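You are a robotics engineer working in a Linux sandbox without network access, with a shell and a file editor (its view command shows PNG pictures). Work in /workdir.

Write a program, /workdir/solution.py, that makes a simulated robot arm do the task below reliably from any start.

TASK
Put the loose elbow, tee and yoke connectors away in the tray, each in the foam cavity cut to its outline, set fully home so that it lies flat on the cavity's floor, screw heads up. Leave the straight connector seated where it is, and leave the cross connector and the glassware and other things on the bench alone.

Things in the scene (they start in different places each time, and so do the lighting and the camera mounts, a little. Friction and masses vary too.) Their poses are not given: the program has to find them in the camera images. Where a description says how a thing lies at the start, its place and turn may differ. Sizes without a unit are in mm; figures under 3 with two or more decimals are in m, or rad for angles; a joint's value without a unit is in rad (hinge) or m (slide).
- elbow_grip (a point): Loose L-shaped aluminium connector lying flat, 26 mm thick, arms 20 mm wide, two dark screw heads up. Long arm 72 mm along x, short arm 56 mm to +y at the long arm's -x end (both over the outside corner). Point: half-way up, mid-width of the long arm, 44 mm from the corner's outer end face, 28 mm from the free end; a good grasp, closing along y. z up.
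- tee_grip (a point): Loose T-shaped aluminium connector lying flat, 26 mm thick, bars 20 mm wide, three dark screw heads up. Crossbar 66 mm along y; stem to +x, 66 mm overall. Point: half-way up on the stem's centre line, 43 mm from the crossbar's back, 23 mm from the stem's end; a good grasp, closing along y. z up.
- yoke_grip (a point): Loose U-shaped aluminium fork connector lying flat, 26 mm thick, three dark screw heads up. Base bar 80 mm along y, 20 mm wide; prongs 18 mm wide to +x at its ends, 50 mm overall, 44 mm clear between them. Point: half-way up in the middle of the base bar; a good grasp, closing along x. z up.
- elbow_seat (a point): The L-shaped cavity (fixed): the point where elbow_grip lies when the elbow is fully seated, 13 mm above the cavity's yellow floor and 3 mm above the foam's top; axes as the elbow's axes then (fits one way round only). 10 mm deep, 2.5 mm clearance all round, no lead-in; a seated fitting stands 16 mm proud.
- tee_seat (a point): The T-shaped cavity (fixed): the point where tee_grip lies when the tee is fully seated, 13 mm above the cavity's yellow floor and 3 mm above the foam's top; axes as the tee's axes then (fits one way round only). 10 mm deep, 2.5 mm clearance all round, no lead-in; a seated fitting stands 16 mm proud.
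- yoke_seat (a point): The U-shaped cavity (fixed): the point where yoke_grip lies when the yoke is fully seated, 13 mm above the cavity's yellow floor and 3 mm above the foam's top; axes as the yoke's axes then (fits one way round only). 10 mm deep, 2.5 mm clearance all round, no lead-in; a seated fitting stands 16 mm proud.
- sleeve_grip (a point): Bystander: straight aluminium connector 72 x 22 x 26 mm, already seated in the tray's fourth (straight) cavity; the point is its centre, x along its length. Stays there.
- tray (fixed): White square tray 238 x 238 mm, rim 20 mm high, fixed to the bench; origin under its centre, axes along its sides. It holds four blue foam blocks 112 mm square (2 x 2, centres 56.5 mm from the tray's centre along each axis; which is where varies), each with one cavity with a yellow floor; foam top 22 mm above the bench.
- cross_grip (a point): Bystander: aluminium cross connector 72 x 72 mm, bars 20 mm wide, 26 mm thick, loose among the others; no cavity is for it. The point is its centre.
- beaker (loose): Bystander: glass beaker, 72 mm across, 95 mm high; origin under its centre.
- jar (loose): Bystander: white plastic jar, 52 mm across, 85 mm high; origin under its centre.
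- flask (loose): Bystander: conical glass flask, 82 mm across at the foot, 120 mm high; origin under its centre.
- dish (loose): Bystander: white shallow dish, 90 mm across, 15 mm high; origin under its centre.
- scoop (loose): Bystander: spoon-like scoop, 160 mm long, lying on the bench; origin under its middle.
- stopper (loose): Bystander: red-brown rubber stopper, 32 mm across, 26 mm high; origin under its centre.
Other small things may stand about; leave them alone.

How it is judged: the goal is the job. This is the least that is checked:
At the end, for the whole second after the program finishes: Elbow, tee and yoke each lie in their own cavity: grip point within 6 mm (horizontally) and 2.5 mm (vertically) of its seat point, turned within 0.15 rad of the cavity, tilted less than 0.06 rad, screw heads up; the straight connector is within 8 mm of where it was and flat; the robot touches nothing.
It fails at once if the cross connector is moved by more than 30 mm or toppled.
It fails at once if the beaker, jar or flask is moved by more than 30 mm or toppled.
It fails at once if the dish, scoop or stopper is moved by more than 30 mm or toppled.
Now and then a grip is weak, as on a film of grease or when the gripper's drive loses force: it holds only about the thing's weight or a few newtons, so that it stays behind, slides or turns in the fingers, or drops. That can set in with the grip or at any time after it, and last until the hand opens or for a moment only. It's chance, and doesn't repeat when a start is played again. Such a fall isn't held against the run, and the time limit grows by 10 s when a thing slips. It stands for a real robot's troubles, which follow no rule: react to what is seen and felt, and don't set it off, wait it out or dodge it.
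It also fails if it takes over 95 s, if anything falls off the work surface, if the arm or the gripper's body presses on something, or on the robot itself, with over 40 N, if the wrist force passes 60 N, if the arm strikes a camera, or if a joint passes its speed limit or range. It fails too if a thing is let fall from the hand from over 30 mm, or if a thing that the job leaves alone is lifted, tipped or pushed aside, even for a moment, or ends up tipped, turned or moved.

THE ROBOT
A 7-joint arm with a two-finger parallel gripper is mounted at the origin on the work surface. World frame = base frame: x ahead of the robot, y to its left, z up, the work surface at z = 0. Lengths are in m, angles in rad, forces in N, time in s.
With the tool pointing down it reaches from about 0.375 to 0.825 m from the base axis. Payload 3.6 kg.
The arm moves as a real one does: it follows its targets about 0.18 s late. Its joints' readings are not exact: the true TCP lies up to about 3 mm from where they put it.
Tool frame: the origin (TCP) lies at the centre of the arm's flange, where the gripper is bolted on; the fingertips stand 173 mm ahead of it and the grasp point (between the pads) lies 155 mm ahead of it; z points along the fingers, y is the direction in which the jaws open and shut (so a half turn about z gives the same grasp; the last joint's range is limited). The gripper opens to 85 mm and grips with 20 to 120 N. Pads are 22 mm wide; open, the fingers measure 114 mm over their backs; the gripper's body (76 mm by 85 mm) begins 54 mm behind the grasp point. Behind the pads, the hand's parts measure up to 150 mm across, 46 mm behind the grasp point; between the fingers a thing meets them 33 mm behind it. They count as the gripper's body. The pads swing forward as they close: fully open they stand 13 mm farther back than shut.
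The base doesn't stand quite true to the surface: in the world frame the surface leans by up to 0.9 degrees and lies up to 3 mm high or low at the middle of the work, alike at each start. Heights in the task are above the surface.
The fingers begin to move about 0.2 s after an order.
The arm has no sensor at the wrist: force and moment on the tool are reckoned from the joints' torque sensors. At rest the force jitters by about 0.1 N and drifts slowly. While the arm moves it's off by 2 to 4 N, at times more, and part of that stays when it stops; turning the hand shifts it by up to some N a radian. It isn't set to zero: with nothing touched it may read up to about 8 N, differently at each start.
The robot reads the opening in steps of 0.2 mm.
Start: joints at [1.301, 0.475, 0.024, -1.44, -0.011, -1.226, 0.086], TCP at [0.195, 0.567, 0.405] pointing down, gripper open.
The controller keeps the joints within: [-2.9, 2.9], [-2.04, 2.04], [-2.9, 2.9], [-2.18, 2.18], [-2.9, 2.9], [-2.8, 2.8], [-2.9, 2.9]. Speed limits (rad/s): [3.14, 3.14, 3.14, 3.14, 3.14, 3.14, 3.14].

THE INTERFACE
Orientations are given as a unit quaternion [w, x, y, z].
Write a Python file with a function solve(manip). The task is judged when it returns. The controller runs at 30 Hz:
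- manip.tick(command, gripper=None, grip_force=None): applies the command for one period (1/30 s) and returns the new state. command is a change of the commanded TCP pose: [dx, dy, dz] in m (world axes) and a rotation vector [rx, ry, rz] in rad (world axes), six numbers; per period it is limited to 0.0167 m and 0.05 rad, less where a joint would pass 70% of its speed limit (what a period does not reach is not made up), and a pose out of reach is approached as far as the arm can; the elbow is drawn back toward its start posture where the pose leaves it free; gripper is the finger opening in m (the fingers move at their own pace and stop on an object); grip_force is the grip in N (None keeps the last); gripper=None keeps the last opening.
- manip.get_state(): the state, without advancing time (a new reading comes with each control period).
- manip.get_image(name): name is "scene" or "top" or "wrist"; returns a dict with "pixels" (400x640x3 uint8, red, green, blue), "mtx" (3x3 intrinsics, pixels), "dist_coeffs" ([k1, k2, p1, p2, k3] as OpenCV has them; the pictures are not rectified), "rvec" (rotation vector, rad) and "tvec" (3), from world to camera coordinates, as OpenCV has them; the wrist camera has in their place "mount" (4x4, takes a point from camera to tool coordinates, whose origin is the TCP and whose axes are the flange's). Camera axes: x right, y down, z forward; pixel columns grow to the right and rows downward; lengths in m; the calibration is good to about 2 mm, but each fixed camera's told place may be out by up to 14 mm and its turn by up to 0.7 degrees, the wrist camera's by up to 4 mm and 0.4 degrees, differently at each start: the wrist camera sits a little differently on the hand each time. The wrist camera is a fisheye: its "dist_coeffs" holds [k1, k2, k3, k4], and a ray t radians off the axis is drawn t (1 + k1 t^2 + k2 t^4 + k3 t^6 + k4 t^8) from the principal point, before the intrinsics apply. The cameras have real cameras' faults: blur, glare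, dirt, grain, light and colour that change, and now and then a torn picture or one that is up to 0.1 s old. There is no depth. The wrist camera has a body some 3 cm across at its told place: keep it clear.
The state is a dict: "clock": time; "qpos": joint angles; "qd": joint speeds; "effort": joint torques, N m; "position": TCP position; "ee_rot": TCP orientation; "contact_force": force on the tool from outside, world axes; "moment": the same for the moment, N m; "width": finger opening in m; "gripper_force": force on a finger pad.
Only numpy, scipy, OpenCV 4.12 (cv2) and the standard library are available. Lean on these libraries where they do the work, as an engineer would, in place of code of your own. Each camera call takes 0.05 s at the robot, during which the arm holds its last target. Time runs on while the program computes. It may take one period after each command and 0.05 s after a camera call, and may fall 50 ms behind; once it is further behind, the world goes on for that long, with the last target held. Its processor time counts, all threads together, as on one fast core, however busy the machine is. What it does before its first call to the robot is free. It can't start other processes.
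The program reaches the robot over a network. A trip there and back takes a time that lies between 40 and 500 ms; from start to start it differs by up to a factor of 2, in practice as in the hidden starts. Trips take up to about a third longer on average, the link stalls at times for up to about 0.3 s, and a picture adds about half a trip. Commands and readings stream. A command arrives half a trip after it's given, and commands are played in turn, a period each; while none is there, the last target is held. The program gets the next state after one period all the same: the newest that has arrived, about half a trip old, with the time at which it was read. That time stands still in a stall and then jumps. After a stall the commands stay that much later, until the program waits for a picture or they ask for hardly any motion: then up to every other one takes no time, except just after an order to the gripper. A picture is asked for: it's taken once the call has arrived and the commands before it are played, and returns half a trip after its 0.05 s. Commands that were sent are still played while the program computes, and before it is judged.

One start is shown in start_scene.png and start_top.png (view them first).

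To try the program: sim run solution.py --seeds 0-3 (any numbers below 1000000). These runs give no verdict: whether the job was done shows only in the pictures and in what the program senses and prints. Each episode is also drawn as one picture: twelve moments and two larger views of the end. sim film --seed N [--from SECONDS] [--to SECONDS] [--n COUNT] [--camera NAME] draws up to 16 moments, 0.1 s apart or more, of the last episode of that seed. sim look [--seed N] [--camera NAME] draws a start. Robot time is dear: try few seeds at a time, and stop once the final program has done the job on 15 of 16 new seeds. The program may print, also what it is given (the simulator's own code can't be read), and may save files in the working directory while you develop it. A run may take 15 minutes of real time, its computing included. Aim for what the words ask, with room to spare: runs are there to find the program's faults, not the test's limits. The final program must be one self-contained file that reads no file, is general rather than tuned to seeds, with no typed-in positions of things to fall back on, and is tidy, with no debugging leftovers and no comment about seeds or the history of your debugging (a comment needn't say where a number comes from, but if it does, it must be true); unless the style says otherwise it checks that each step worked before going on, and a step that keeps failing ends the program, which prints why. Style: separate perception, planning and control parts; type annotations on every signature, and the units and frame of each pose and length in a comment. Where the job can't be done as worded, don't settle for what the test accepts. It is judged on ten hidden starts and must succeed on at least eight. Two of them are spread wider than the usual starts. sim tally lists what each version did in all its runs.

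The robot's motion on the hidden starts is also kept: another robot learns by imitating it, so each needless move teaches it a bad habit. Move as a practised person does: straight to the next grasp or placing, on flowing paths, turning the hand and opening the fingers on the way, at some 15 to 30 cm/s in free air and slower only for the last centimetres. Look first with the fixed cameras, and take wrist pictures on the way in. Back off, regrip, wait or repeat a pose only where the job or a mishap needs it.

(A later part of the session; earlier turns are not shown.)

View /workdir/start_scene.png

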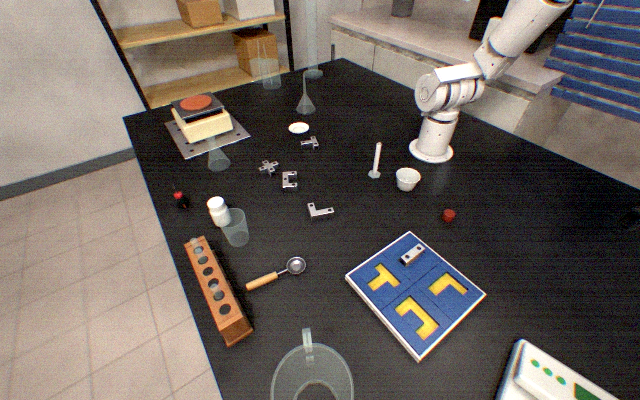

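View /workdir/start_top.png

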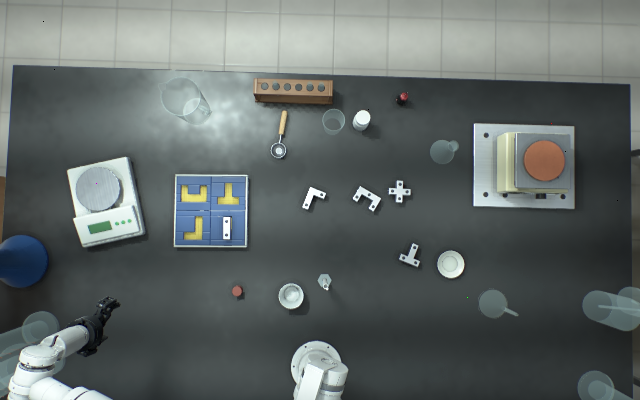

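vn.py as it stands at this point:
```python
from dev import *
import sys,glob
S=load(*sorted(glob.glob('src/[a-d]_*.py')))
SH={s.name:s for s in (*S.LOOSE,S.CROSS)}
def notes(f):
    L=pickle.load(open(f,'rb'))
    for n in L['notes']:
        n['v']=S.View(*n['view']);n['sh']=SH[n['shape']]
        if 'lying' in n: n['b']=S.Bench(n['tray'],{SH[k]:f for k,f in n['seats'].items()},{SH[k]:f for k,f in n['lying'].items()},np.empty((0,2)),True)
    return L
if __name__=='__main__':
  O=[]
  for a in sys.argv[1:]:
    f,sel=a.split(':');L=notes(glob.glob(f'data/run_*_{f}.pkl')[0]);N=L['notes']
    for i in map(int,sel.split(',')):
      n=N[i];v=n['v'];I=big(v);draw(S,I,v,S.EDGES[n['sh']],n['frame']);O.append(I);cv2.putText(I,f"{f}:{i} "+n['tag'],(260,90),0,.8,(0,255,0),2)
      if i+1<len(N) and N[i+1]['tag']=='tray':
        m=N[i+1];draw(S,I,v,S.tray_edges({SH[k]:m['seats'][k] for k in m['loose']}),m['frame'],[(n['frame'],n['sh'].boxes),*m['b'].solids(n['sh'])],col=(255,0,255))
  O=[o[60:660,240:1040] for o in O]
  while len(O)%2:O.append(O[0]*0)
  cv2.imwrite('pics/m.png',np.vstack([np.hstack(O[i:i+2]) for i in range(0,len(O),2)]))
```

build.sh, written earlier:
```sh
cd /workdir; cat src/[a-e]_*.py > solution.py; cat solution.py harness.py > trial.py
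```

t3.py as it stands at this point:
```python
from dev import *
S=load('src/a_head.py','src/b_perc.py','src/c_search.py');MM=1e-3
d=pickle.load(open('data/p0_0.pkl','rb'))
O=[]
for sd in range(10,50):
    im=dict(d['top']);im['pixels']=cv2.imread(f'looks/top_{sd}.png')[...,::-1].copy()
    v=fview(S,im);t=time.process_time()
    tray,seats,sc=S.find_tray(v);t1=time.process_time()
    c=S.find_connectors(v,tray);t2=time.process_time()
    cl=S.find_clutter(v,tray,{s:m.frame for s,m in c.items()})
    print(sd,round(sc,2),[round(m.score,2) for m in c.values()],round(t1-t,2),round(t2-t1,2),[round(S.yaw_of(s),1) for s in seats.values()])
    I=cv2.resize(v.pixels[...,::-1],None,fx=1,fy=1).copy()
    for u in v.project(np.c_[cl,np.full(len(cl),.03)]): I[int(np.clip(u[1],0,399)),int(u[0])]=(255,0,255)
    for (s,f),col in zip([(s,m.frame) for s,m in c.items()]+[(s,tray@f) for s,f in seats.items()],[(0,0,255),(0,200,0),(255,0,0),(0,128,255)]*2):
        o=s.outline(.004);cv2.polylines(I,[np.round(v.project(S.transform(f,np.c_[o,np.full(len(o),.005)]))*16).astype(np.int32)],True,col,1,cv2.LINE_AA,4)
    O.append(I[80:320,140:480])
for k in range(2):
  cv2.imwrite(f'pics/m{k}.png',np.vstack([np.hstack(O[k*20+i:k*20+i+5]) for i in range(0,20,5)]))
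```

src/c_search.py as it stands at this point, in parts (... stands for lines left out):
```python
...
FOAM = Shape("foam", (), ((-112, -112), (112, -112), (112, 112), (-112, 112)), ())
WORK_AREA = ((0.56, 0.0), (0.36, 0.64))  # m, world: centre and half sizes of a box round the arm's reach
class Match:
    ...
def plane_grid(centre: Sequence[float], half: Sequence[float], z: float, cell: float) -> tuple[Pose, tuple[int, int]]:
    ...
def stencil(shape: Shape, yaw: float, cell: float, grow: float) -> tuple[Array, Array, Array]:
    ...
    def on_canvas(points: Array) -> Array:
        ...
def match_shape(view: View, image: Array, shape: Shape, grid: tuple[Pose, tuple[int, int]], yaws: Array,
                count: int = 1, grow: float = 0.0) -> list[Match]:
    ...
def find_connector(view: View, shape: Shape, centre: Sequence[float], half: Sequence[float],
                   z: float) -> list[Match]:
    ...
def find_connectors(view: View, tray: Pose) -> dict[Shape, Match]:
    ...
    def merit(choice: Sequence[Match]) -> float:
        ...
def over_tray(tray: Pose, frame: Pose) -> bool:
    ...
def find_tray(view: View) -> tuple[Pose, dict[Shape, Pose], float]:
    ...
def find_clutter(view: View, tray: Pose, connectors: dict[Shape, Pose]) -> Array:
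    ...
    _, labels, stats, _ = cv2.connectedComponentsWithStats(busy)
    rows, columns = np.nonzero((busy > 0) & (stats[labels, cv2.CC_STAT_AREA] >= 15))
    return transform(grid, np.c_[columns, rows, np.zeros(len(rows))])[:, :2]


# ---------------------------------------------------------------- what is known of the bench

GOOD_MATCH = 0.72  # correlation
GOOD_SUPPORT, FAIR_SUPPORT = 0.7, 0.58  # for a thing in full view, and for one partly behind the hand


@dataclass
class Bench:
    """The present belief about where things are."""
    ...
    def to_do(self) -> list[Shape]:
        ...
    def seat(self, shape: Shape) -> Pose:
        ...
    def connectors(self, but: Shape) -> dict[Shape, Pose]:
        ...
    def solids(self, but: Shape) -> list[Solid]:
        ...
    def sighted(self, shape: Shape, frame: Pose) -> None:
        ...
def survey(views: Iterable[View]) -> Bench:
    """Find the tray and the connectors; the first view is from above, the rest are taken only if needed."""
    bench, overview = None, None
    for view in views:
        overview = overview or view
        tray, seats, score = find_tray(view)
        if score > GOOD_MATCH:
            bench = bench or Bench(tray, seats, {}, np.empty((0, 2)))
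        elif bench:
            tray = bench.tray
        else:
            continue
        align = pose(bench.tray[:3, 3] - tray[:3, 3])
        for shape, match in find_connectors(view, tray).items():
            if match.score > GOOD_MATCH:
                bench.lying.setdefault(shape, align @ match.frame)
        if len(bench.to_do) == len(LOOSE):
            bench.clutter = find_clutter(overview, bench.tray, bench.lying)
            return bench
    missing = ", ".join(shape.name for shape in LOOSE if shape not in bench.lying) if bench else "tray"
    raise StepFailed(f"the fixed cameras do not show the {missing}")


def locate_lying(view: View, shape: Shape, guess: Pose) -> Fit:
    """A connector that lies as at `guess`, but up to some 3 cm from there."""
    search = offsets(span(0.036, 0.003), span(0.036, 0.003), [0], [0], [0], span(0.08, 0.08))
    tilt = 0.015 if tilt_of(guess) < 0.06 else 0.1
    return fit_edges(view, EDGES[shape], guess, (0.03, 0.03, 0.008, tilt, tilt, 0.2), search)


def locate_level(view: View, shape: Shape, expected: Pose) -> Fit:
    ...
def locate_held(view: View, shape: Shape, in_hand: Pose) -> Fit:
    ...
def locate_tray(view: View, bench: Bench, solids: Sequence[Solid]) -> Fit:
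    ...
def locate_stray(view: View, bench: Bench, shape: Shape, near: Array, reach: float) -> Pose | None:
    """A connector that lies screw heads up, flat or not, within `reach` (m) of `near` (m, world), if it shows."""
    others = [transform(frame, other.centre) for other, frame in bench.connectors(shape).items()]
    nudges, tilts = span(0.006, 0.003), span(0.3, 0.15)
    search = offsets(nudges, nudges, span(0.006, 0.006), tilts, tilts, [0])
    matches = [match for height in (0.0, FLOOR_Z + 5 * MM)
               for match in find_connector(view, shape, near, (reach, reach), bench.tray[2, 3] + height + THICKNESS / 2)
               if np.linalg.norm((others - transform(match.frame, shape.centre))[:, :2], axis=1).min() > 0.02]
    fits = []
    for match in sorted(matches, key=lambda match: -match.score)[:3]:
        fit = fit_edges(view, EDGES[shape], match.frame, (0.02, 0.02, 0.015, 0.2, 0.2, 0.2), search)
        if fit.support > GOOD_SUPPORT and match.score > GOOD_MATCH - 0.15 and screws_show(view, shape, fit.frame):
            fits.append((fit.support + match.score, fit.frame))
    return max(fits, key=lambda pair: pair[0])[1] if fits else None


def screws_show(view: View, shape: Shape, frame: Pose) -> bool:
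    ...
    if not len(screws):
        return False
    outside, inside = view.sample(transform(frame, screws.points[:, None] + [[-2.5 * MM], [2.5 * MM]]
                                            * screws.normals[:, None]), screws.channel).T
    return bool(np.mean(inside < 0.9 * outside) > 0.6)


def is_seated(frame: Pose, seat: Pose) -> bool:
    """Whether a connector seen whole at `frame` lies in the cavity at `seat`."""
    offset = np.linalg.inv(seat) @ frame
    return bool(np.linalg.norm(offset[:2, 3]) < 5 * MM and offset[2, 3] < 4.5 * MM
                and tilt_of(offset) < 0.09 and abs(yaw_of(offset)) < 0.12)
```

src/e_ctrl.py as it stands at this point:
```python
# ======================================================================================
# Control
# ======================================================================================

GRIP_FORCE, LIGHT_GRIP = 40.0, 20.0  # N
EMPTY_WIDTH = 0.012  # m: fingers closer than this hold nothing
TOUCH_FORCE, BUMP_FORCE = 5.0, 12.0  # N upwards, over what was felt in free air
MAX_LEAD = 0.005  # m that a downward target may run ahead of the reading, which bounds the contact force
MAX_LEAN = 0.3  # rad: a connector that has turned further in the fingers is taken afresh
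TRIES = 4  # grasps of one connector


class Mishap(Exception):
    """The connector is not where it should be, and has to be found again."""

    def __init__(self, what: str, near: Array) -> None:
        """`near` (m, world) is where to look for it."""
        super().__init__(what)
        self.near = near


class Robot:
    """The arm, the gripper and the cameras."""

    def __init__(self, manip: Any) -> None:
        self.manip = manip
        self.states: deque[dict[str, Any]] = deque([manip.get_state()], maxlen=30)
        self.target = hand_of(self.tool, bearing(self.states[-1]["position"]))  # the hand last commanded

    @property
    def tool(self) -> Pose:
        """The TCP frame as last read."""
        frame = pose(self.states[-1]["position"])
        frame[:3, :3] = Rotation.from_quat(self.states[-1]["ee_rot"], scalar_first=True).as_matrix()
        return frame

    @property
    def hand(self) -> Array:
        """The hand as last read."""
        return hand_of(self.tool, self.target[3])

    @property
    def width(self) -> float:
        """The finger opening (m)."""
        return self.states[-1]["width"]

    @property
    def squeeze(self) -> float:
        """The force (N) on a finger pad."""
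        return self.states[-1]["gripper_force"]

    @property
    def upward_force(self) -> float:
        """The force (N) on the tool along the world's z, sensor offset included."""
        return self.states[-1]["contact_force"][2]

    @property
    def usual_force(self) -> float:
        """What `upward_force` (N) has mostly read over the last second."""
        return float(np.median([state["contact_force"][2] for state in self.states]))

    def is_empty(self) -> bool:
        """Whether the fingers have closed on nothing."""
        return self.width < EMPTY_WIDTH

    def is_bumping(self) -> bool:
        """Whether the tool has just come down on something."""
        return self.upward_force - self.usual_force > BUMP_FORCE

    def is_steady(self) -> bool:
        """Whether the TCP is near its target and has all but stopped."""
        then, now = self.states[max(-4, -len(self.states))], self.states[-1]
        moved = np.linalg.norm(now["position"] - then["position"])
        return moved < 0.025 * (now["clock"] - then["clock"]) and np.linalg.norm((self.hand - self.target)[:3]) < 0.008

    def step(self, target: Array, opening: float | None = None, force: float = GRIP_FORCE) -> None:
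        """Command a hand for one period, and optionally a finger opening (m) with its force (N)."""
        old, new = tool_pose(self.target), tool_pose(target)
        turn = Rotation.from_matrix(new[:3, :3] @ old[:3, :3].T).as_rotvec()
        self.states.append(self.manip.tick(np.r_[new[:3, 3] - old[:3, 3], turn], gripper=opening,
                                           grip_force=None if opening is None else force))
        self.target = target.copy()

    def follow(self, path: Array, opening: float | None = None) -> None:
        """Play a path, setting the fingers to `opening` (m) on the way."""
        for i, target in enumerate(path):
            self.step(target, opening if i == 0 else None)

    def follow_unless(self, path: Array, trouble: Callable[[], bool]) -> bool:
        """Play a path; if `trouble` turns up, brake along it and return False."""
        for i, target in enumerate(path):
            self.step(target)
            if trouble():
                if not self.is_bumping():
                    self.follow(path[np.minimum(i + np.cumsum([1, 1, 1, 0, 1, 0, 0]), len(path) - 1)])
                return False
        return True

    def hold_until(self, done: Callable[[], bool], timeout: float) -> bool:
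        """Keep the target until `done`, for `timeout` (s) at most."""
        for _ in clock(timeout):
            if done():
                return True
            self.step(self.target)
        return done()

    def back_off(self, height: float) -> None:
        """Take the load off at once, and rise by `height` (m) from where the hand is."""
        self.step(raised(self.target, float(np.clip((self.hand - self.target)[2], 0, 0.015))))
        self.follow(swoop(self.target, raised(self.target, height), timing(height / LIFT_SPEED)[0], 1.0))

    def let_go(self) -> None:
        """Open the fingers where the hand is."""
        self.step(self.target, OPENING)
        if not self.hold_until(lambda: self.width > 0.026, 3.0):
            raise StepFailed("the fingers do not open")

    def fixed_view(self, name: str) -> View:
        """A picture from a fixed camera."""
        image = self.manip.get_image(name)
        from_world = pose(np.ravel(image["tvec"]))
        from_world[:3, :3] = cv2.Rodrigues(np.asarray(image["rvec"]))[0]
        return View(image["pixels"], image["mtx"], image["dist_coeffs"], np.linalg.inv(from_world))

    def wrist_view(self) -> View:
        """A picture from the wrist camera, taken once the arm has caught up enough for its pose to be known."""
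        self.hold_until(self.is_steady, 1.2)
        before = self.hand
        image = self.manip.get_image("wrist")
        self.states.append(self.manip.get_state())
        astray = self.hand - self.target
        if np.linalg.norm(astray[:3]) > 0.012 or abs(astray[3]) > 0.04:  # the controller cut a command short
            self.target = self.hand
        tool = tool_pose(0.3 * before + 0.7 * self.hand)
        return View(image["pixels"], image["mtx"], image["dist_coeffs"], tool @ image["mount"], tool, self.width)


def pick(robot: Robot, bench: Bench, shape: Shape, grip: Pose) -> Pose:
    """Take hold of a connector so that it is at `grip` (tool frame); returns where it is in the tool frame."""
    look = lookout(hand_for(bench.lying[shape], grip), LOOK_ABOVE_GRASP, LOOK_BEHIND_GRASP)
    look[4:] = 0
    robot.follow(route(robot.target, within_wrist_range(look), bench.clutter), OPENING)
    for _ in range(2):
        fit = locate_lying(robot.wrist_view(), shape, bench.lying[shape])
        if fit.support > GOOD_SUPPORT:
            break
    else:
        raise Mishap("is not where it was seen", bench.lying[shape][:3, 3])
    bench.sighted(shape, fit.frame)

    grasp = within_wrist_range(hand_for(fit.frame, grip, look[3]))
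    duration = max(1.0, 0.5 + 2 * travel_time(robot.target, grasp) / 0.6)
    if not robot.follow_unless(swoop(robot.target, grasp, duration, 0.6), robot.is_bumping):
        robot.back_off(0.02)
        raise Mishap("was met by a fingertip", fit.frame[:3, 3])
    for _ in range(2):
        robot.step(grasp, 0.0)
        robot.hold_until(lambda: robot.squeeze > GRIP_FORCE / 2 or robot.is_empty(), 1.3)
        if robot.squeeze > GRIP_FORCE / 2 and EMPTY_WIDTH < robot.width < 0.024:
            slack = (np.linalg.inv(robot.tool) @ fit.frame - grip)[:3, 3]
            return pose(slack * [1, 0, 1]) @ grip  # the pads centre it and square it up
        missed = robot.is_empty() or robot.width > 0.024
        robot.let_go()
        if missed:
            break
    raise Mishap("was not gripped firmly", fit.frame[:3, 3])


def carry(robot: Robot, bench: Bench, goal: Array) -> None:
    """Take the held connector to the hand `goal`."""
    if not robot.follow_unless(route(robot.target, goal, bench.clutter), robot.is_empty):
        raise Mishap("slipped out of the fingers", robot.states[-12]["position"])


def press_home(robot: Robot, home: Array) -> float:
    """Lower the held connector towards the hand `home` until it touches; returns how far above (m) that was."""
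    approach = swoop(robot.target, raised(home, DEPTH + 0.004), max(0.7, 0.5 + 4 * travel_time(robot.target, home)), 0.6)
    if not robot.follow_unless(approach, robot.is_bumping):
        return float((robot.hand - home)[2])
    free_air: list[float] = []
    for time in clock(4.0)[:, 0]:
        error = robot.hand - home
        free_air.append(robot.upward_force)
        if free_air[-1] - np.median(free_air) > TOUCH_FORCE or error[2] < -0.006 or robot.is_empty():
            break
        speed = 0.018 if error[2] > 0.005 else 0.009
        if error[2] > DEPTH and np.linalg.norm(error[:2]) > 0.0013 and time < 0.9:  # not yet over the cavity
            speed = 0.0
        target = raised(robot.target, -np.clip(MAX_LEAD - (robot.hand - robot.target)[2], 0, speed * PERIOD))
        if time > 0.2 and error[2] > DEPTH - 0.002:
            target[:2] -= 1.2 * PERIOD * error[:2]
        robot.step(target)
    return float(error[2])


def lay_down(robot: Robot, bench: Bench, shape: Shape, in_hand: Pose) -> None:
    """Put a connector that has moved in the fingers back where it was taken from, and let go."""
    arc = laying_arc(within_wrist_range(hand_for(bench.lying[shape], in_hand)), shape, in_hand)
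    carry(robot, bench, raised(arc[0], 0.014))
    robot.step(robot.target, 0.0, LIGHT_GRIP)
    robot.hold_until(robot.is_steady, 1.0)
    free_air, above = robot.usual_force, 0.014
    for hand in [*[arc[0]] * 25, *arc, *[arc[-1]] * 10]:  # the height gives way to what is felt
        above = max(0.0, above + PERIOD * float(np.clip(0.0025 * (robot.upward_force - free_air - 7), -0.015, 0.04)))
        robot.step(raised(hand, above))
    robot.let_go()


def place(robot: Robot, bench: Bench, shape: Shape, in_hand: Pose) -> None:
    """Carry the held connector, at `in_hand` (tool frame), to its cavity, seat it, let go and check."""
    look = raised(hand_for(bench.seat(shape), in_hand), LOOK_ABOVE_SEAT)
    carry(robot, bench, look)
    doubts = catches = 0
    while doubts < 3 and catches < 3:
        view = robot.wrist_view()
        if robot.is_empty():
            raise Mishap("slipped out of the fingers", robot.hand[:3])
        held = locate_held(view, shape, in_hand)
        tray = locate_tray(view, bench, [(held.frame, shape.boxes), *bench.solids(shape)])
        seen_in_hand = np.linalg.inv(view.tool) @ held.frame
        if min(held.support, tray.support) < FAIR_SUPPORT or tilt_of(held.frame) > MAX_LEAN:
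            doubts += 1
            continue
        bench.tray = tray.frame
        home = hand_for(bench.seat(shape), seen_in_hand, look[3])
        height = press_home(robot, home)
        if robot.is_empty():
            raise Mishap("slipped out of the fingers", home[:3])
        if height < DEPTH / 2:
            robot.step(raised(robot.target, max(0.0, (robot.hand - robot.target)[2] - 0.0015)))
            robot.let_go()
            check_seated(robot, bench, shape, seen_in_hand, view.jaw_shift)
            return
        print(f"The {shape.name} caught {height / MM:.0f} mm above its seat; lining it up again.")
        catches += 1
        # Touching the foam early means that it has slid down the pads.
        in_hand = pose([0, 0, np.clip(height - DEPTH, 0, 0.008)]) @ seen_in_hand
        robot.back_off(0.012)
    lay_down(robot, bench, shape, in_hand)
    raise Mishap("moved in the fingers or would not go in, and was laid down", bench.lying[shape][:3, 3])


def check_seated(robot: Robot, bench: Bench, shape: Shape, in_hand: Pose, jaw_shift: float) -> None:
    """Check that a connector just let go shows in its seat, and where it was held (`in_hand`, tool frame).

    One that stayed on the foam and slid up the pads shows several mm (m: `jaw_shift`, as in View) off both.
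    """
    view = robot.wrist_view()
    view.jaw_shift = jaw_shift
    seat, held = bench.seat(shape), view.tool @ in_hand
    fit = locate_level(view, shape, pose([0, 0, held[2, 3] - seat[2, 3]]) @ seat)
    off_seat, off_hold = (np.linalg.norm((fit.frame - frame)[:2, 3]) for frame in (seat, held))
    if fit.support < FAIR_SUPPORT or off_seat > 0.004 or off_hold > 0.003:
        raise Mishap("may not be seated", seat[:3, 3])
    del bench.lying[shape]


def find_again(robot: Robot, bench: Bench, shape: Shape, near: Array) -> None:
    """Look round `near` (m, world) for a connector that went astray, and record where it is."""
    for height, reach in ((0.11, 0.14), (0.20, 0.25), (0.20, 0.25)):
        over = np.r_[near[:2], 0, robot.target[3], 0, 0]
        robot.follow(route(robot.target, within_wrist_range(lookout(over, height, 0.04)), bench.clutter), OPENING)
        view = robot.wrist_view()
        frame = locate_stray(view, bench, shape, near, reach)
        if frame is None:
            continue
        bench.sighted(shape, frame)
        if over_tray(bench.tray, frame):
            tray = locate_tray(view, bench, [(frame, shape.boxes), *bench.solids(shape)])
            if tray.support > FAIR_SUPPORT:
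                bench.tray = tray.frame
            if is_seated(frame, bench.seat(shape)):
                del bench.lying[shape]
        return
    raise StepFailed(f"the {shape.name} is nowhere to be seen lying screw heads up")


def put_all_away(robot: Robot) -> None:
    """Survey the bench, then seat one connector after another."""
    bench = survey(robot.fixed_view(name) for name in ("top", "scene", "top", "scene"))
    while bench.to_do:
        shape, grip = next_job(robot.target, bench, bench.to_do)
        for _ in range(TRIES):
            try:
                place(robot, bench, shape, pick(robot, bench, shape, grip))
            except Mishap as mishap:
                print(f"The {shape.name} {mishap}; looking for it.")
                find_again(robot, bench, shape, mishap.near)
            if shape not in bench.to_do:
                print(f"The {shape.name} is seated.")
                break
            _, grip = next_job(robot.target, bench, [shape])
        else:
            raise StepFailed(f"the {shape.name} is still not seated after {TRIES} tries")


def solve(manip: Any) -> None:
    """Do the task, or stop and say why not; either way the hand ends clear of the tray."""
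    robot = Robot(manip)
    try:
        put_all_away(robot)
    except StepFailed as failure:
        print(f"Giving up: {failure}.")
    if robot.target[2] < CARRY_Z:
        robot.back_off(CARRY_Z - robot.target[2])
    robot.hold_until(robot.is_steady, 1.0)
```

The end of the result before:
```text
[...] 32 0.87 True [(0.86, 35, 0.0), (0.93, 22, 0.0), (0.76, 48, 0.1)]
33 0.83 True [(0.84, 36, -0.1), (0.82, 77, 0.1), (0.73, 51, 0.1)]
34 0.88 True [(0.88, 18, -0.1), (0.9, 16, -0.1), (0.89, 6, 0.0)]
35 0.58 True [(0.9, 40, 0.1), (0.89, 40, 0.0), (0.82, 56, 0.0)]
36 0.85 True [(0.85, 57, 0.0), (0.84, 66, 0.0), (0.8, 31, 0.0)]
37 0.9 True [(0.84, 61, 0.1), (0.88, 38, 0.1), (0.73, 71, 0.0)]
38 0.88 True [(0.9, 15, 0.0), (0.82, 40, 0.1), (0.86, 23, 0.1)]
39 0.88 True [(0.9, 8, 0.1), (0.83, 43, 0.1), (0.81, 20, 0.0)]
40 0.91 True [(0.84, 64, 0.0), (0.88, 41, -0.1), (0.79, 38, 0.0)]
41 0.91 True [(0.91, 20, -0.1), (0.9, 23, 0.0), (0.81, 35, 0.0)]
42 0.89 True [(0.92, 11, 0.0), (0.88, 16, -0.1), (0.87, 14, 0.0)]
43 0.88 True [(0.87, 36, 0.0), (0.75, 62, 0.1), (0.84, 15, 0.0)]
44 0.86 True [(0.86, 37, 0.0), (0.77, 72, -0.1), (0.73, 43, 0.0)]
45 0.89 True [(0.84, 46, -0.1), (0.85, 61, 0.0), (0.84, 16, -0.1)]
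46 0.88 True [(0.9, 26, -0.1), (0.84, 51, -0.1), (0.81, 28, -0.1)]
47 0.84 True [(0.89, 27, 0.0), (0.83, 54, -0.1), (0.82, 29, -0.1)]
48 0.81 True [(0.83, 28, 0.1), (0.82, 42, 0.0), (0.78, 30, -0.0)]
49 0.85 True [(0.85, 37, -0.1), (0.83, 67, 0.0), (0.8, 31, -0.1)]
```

```bash
cd /workdir; python3 - <<'E'
s=open('src/c_search.py').read()
s=s.replace("        if score > GOOD_MATCH:\n            bench = bench","        if score > FAIR_MATCH:\n            bench = bench")
s=s.replace("GOOD_MATCH = 0.72  # correlation","GOOD_MATCH, FAIR_MATCH = 0.72, 0.56  # correlation")
s=s.replace("""    tilt = 0.015 if tilt_of(guess) < 0.06 else 0.1
    return fit_edges(view, EDGES[shape], guess, (0.03, 0.03, 0.008, tilt, tilt, 0.2), search)""",
"""    flat = tilt_of(guess) < 0.1
    expected, tilt = (pose(guess[:3, 3], yaw_of(guess)), 0.015) if flat else (guess, 0.1)
    return fit_edges(view, EDGES[shape], expected, (0.03, 0.03, 0.008, tilt, tilt, 0.2), search)""")
s=s.replace("""    fits = []
    for match in sorted(matches, key=lambda match: -match.score)[:3]:
""","""    fits = []
    for match in [*sorted(matches, key=lambda match: -match.score)[:3], Match(bench.seat(shape), FAIR_MATCH)]:
""").replace("match.score > GOOD_MATCH - 0.15","match.score >= FAIR_MATCH").replace("tilt_of(offset) < 0.09","tilt_of(offset) < 0.075")
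open('src/c_search.py','w').write(s)
s=open('src/e_ctrl.py').read()
s=s.replace("MAX_LEAD = 0.005","MAX_LEAD = 0.006")
a=s.index("    look = lookout(hand_for(bench.lying");b=s.index("    if not robot.follow_unless(swoop(robot.target, grasp")
s=s[:a]+'''    guess = np.r_[hand_for(bench.lying[shape], grip)[:4], 0, 0]
    for aside in (0.0, 0.04):  # a second picture is from elsewhere, which moves the glare
        look = lookout(guess, LOOK_ABOVE_GRASP + aside / 2, LOOK_BEHIND_GRASP + aside)
        robot.follow(route(robot.target, within_wrist_range(look), bench.clutter), OPENING)
        fit = locate_lying(robot.wrist_view(), shape, bench.lying[shape])
        if fit.support > GOOD_SUPPORT:
            break
    else:
        raise Mishap("is not where it was seen", guess[:3])
    bench.sighted(shape, fit.frame)

    grasp = within_wrist_range(hand_for(fit.frame, grip, guess[3]))
    if over_tray(bench.tray, fit.frame):
        grasp[2] = max(grasp[2], bench.tray[2, 3] + FOAM_Z + 0.005)
    duration = max(1.0, 0.5 + 3.3 * travel_time(robot.target, grasp))
'''+s[b:]
s=s.replace("""    for height, reach in ((0.11, 0.14), (0.20, 0.25), (0.20, 0.25)):
        over = np.r_[near[:2], 0, robot.target[3], 0, 0]
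        robot.follow(route(robot.target, within_wrist_range(lookout(over, height, 0.04)), bench.clutter), OPENING)
""","""    over = np.r_[near[:2], 0, robot.target[3], 0, 0]
    for height, behind, reach in ((0.11, 0.04, 0.14), (0.18, 0.10, 0.25), (0.20, 0.0, 0.30)):  # m
        robot.follow(route(robot.target, within_wrist_range(lookout(over, height, behind)), bench.clutter), OPENING)
""")
s=s.replace("speed = 0.018 if error[2] > 0.005 else 0.009","speed = 0.018 if error[2] > 0.005 else 0.010")
open('src/e_ctrl.py','w').write(s)
E
cat > inject.py <<'E'

_C={'n':-1,'t':None}
_carry=carry
def carry(robot,bench,goal):
    _C['n']+=1;_C['t']=0
    try: _carry(robot,bench,goal)
    finally: _C['t']=None
_tick=_M.tick
def _t(s,c,gripper=None,grip_force=None):
    if _C['t'] is not None and _C['n'] in INJECT:
        at,n,w=INJECT[_C['n']];_C['t']+=1
        if _C['t']==at: gripper=w;print('   INJECT',INJECT[_C['n']])
        if _C['t']==at+n: gripper=0.0
    return _tick(s,c,gripper,grip_force)
_M.tick=_t
E
sh build.sh; (cat trial.py inject.py; echo "INJECT={0:(40,6,.024),2:(30,3,.0205),4:(48,6,.024)}") > fault.py; sim run fault.py --seeds 20-22
```

```text
seed 20: ran (42.53 s, 1.37 s of it while the program computed)
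  peaks (forces smoothed over 0.04 s; joint_speed as a share of its limit): {'wrist_N': 26.98, 'joint_speed': 0.41}
  printed:
      job elbow [0]
         4.5 lying elbow  d [-7.4 16.8  2.9] r [ 8. -1. 13.] sup 0.98
       INJECT (40, 6, 0.024)
         7.7 GRIP DIP
    The elbow slipped out of the fingers; looking for it.
         9.6 stray elbow  d [ 1.8 -3.4  2.7] r [25. -8. 35.] sup 1.00
         9.6 tray  elbow  d [-0.4 -4.   3.4] r [16. -7.  1.] sup 0.94
    The elbow is seated.
      job yoke [1]
        12.5 lying yoke   d [ 0.3  0.3 -1.2] r [-13.  -1. -38.] sup 1.00
        17.5 held  yoke   d [-0.2 -0.1 -0.4] r [21.  2. 15.] sup 0.99
        17.5 tray  yoke   d [ 1.5  1.7 -0.5] r [-2. -2. -2.] sup 0.98
             touch -0.4 mouth err [-0.7  0.3] end [-0.1 -0.1] q7 2.15
        20.6 seatedyoke   d [ 0.1 -0.4 -2.2] r [-3.  2. -1.] sup 0.89
    The yoke is seated.
      job tee [1]
        24.2 lying tee    d [ 0.8 -1.5 -2.6] r [ -2.   1. -32.] sup 0.99
       INJECT (30, 3, 0.0205)
        27.0 GRIP DIP
    The tee slipped out of the fingers; looking for it.
        29.0 stray tee    d [  -3.3   28.2 -246. ] r [    1.   -77. -2878.] sup 1.00
      job tee [1]
        31.0 lying tee    d [-0.3 -1.  -0.1] r [-49.  -2.   0.] sup 0.98
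        36.4 held  tee    d [-0.7  0.1 -0.4] r [-2. -3. -9.] sup 0.98
        36.4 tray  tee    d [ 1.2 -2.8  0.1] r [-1.  3.  2.] sup 1.00
             touch -0.0 mouth err [-0.1  0.8] end [ 0.3 -0.4] q7 -2.50
        39.9 seatedtee    d [ 0.4 -0.4 -0.4] r [  1. -10. -12.] sup 1.00
    The tee is seated.
    data/run_8822_14.pkl
seed 21: ran (57.0 s, 1.57 s of it while the program computed)
  peaks (forces smoothed over 0.04 s; joint_speed as a share of its limit): {'wrist_N': 22.4, 'joint_speed': 0.58}
  printed:
      job tee [1]
         4.2 lying tee    d [16.5  8.3  1.2] r [ -2.   3. -19.] sup 1.00
       INJECT (40, 6, 0.024)
         7.3 GRIP DIP
    The tee slipped out of the fingers; looking for it.
         9.3 stray tee    d [  -1.9   -2.9 -244.7] r [   32.    74. -2188.] sup 1.00
      job tee [1]
        11.5 lying tee    d [ 0.1  0.  -1.2] r [ 38. -42.   5.] sup 1.00
        16.0 held  tee    d [0.2 0.1 0. ] r [-2. -1. -2.] sup 0.97
        16.0 tray  tee    d [ 0.5 -5.7  4.8] r [14. -3.  9.] sup 0.87
             touch 0.4 mouth err [0.5 0.4] end [0.3 0.2] q7 -2.06
        19.3 seatedtee    d [0.2 0.5 0.2] r [ 2. -0. -6.] sup 0.96
    The tee is seated.
      job elbow [1]
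        22.4 lying elbow  d [-2.7  1.1  1.5] r [  4.   8. -15.] sup 0.99
       INJECT (30, 3, 0.0205)
        25.2 GRIP DIP
    The elbow slipped out of the fingers; looking for it.
        27.1 stray elbow  d [  -4.6   26.8 -245.3] r [   88.   -36. -1403.] sup 1.00
      job elbow [1]
        29.1 lying elbow  d [-0.8 -0.8  1. ] r [-77. -17.  -6.] sup 0.98
        33.0 held  elbow  d [ 2.2 -0.  -0.2] r [  1. -14.   3.] sup 0.89
        33.0 tray  elbow  d [-0.2 -0.2  1. ] r [ 5. -2. -4.] sup 0.96
             touch -0.6 mouth err [0.3 0.6] end [0.5 0.5] q7 -2.24
        36.5 seatedelbow  d [ 0.3  1.2 -0.6] r [-4.  2.  7.] sup 0.84
    The elbow is seated.
      job yoke [1]
        39.7 lying yoke   d [-1.8 -1.7 -2.4] r [-0. 13. 32.] sup 1.00
       INJECT (48, 6, 0.024)
        43.1 GRIP DIP
    The yoke slipped out of the fingers; looking for it.
        45.1 stray yoke   d [  19.6    3.9 -244.6] r [ -80.  -21. 1405.] sup 1.00
      job yoke [1]
        47.2 lying yoke   d [ 0.   0.8 -2.4] r [ 67. -29.  17.] sup 0.98
        51.6 held  yoke   d [ 0.3 -0.2  0. ] r [5. 2. 3.] sup 0.81
        51.6 tray  yoke   d [ 0.2  0.4 -1.8] r [-2.  3.  1.] sup 0.99
             touch 0.4 mouth err [-1.1  0.2] end [-0.1  0.4] q7 2.64
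        54.4 seatedyoke   d [-0.   0.6 -1. ] r [-7. -4.  6.] sup 0.90
    The yoke is seated.
    data/run_28033_16.pkl
seed 22: ran (46.23 s, 1.68 s of it while the program computed)
  peaks (forces smoothed over 0.04 s; joint_speed as a share of its limit): {'wrist_N': 20.01, 'joint_speed': 0.53}
  printed:
      job elbow [0]
         5.2 lying elbow  d [ 3.1 -1.6 -1.5] r [ -3.  16. -21.] sup 1.00
       INJECT (40, 6, 0.024)
         8.3 GRIP DIP
    The elbow slipped out of the fingers; looking for it.
        10.2 stray elbow  d [ 26.5 -16.7   9.8] r [-57.  83. 620.] sup 1.00
        10.2 tray  elbow  d [-4.1  2.5  4.8] r [ 15. -20.  11.] sup 0.97
      job elbow [0]
        12.2 lying elbow  d [ 0.  -2.4  1.3] r [ 31. -80. -15.] sup 0.97
        15.8 held  elbow  d [-1.1 -0.3  0. ] r [-1. 37. 10.] sup 0.98
        15.8 tray  elbow  d [ 0.4 -0.9  0.8] r [-7.  2. -3.] sup 0.97
             touch -2.7 mouth err [0. 0.] end [ 0.1 -0. ] q7 0.01
        18.9 seatedelbow  d [ 0.6 -0.3 -2.6] r [ 1. 17. -1.] sup 0.98
    The elbow is seated.
      job yoke [0]
        21.9 lying yoke   d [-2.7 -2.1 -0.3] r [ 6. 13. -0.] sup 1.00
       INJECT (30, 3, 0.0205)
        24.7 GRIP DIP
    The yoke slipped out of the fingers; looking for it.
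        26.8 stray yoke   d [ -10.8   12.5 -248.9] r [   15.   -25. -2380.] sup 1.00
      job yoke [0]
        29.0 lying yoke   d [-1.4 -1.3 -1.6] r [-13.   5.  -3.] sup 1.00
        34.1 held  yoke   d [0.4 0.2 1. ] r [-13.   1.   5.] sup 1.00
        34.1 tray  yoke   d [ 3.2 -2.5 -1. ] r [6. 5. 1.] sup 0.95
             touch 0.0 mouth err [0.3 0.2] end [ 0.2 -0.1] q7 -1.31
        37.3 seatedyoke   d [ 0.8  0.2 -1.6] r [10.  1.  1.] sup 0.95
    The yoke is seated.
      job tee [0]
        39.4 lying tee    d [ 0.2  2.1 -0.1] r [-1.  8. 19.] sup 1.00
       INJECT (48, 6, 0.024)
        42.8 GRIP DIP
    The tee slipped out of the fingers; looking for it.
        44.6 stray tee    d [-5.7  1.5 -4.8] r [ -8.  62. -16.] sup 1.00
        44.6 tray  tee    d [-1.9  2.7 -0.8] r [ 5. -1.  1.] sup 0.94
    The tee is seated.
    data/run_37185_15.pkl
seed 20 drawn, picture: /workdir/pics/film_16_20.png
seed 21 drawn, picture: /workdir/pics/film_16_21.png
seed 22 drawn, picture: /workdir/pics/film_16_22.png
3 run
```

```bash
cd /workdir; python3 vn.py 14:1 15:1,14; cp pics/m.png pics/m1.png; python3 -c "
import cv2,numpy as np
a=[cv2.imread(f'pics/film_16_{s}.png')[675:] for s in (20,22)]
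cv2.imwrite('pics/m0.png',cv2.resize(np.vstack(a),None,fx=1.5,fy=1.5,interpolation=cv2.INTER_CUBIC))"
```

View /workdir/pics/m1.png

View /workdir/pics/m0.png

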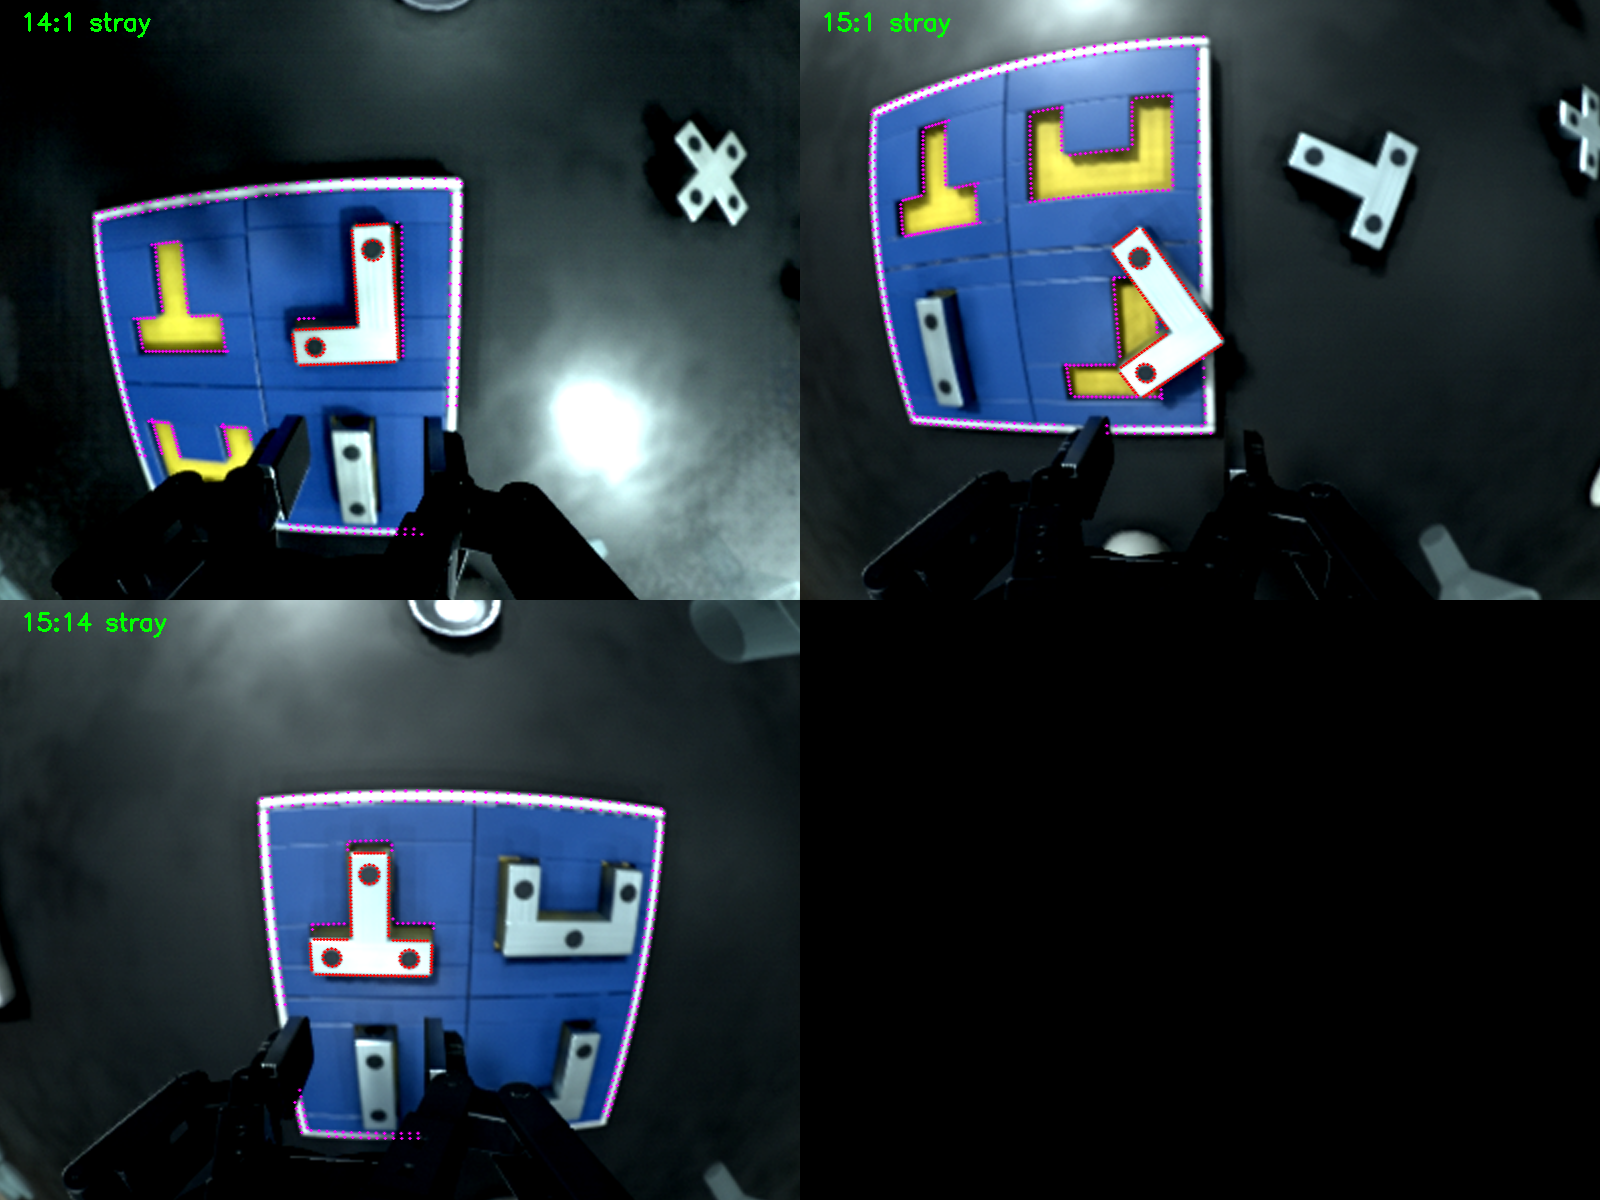

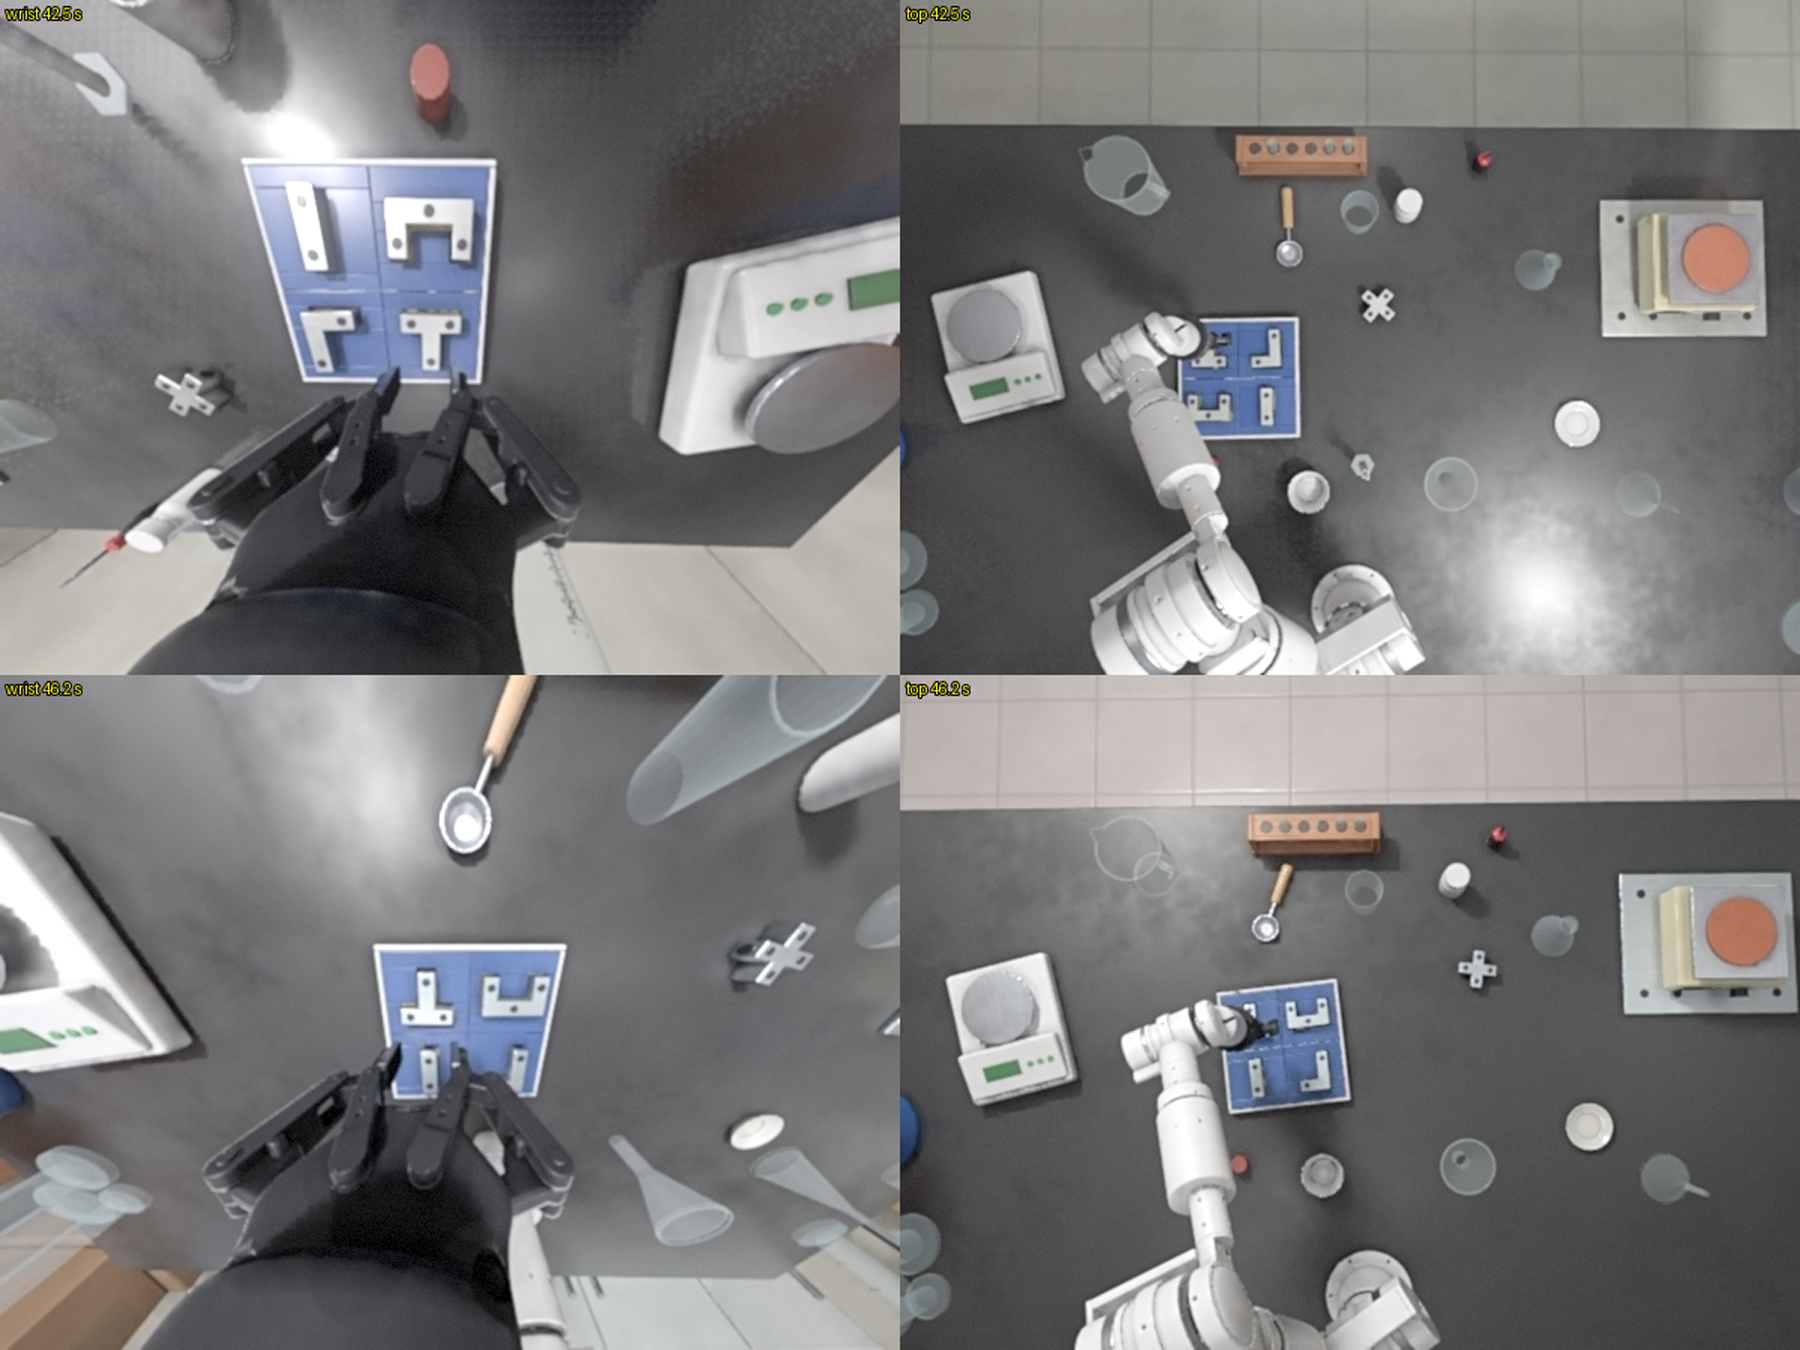

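```bash
cd /workdir; python3 - <<'E'
s=open('src/c_search.py').read()
a=s.index("        fit = fit_edges(view, EDGES[shape], match.frame");b=s.index("        if fit.support > GOOD_SUPPORT and match")
s=s[:a]+'''        tipped = fit_edges(view, EDGES[shape], match.frame, (0.02, 0.02, 0.015, 0.2, 0.2, 0.2), search)
        fit = fit_edges(view, EDGES[shape], levelled(tipped.frame), (0.02, 0.02, 0.015, 0.015, 0.015, 0.2))
        if tilt_of(tipped.frame) > 0.14 or tipped.support > fit.support + 0.06:
            fit = tipped
'''+s[b:]
s=s.replace("""    flat = tilt_of(guess) < 0.1
    expected, tilt = (pose(guess[:3, 3], yaw_of(guess)), 0.015) if flat else (guess, 0.1)
""","""    expected, tilt = (levelled(guess), 0.015) if tilt_of(guess) < 0.08 else (guess, 0.1)
""")
a=s.index("def is_seated")
s=s[:a]+'''def is_seated(shape: Shape, frame: Pose, seat: Pose) -> bool:
    """Whether a connector seen whole at `frame` is beyond doubt down in the cavity at `seat`."""
    corners = np.c_[shape.outline(), np.zeros(len(shape.outline_mm))]
    astray = transform(np.linalg.inv(seat) @ frame, corners) - corners
    return bool(np.abs(astray[:, :2]).max() < CLEARANCE + 0.3 * MM and astray[:, 2].max() < DEPTH / 2)


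'''
open('src/c_search.py','w').write(s)
s=open('src/a_head.py').read()
s=s.replace('''def wrap(''','''def levelled(frame: Pose) -> Pose:
    """A frame with its tilt taken out."""
    return pose(frame[:3, 3], yaw_of(frame))


def wrap(''')
open('src/a_head.py','w').write(s)
s=open('src/e_ctrl.py').read().replace("is_seated(frame,","is_seated(shape, frame,");open('src/e_ctrl.py','w').write(s)
E
sh build.sh; (cat trial.py inject.py; echo "INJECT={0:(25,5,.0197),1:(25,8,.0196),2:(25,999,.0196),3:(25,3,.0198)}") > fault.py; sim run fault.py --seeds 23-24
```

```text
seed 23: ran (41.19 s, 0.82 s of it while the program computed)
  peaks (forces smoothed over 0.04 s; joint_speed as a share of its limit): {'wrist_N': 22.71, 'joint_speed': 0.36}
  printed:
      job tee [1]
         4.2 lying tee    d [  2.1 -10.1   5.2] r [-0.  6. 34.] sup 1.00
       INJECT (25, 5, 0.0197)
         6.9 GRIP DIP
        10.0 held  tee    d [-0.1  0.2  1.1] r [ -1. -26. -13.] sup 0.96
        10.0 tray  tee    d [ 1.5 -0.   4.1] r [ 17. -13.  12.] sup 0.91
             touch -0.0 mouth err [ 0.1 -0.3] end [-0.  -0.2] q7 -2.65
        13.9 seatedtee    d [-0.5  0.3 -0.3] r [ 1. -3.  3.] sup 0.96
    The tee is seated.
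      job yoke [0]
        17.7 lying yoke   d [ 3.8  6.4 -3.2] r [ 2.  6. 37.] sup 1.00
       INJECT (25, 8, 0.0196)
        20.4 GRIP DIP
        22.9 held  yoke   d [ 0.7 -0.1  0.3] r [ 2. -1.  0.] sup 0.88
        22.9 tray  yoke   d [-1.2 -3.   0.7] r [-13.   8.   1.] sup 0.91
             touch -2.6 mouth err [-0.3  0.2] end [0.5 0.5] q7 -1.04
        26.4 seatedyoke   d [ 0.1  0.6 -3.4] r [ 4.  2. -7.] sup 0.87
    The yoke is seated.
      job elbow [0]
        30.1 lying elbow  d [ 2.1 -8.  -3.2] r [ -6. -23.  47.] sup 0.96
       INJECT (25, 999, 0.0196)
        35.5 held  elbow  d [ 0.6 -1.5  0.3] r [  1. -64. -15.] sup 0.74
        35.5 tray  elbow  d [-3.8  2.9 -2. ] r [-1.  2.  0.] sup 0.95
             touch 1.7 mouth err [ 0. -0.] end [ 0.6 -0.4] q7 0.53
        38.5 seatedelbow  d [-0.6  0.2  0.8] r [4. 1. 8.] sup 0.93
    The elbow is seated.
    data/run_6867_17.pkl
seed 24: ran (39.55 s, 0.89 s of it while the program computed)
  peaks (forces smoothed over 0.04 s; joint_speed as a share of its limit): {'wrist_N': 28.04, 'joint_speed': 0.52}
  printed:
      job elbow [0]
         4.8 lying elbow  d [-13.   -9.8  -3.8] r [-1. 13. -5.] sup 0.93
       INJECT (25, 5, 0.0197)
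         7.5 GRIP DIP
         9.9 held  elbow  d [-1.9  3.1  0.4] r [-1. 10. 33.] sup 0.82
         9.9 tray  elbow  d [5.7 2.1 9.3] r [ 38. -11.  -1.] sup 0.93
             touch -2.8 mouth err [-1.6  3. ] end [ 1.3 -0.5] q7 0.57
        13.8 seatedelbow  d [ 1.3 -0.8 -4. ] r [ 1. -0.  4.] sup 0.70
    The elbow is seated.
      job tee [0]
        17.6 lying tee    d [7.4 9.  0.8] r [ 9.  2. 39.] sup 0.93
       INJECT (25, 8, 0.0196)
        23.1 held  tee    d [0.2 2.9 0. ] r [ -1. -48.  -8.] sup 0.90
        23.1 tray  tee    d [-0.7 -0.4  0.8] r [-10.  -4.   4.] sup 0.74
             touch 1.2 mouth err [-1.1 -0.6] end [0.6 0.2] q7 0.53
        25.9 seatedtee    d [ 2.7 -0.3  0.6] r [-4. -4.  7.] sup 0.84
    The tee is seated.
      job yoke [0]
        28.8 lying yoke   d [-0.6 -1.8  1.4] r [12.  5. -2.] sup 0.97
       INJECT (25, 999, 0.0196)
        33.6 held  yoke   d [-3.2 -0.2  1.5] r [32.  0.  4.] sup 0.96
        33.6 tray  yoke   d [-4.7 -1.1 -1.7] r [7. 0. 1.] sup 0.94
             touch -2.3 mouth err [0.2 0.5] end [0.  0.2] q7 -0.95
        36.9 seatedyoke   d [-0.1  0.2 -2.7] r [-4.  0.  2.] sup 0.78
    The yoke is seated.
    data/run_40447_18.pkl
seed 23 drawn, picture: /workdir/pics/film_18_23.png
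seed 24 drawn, picture: /workdir/pics/film_18_24.png
2 run
```

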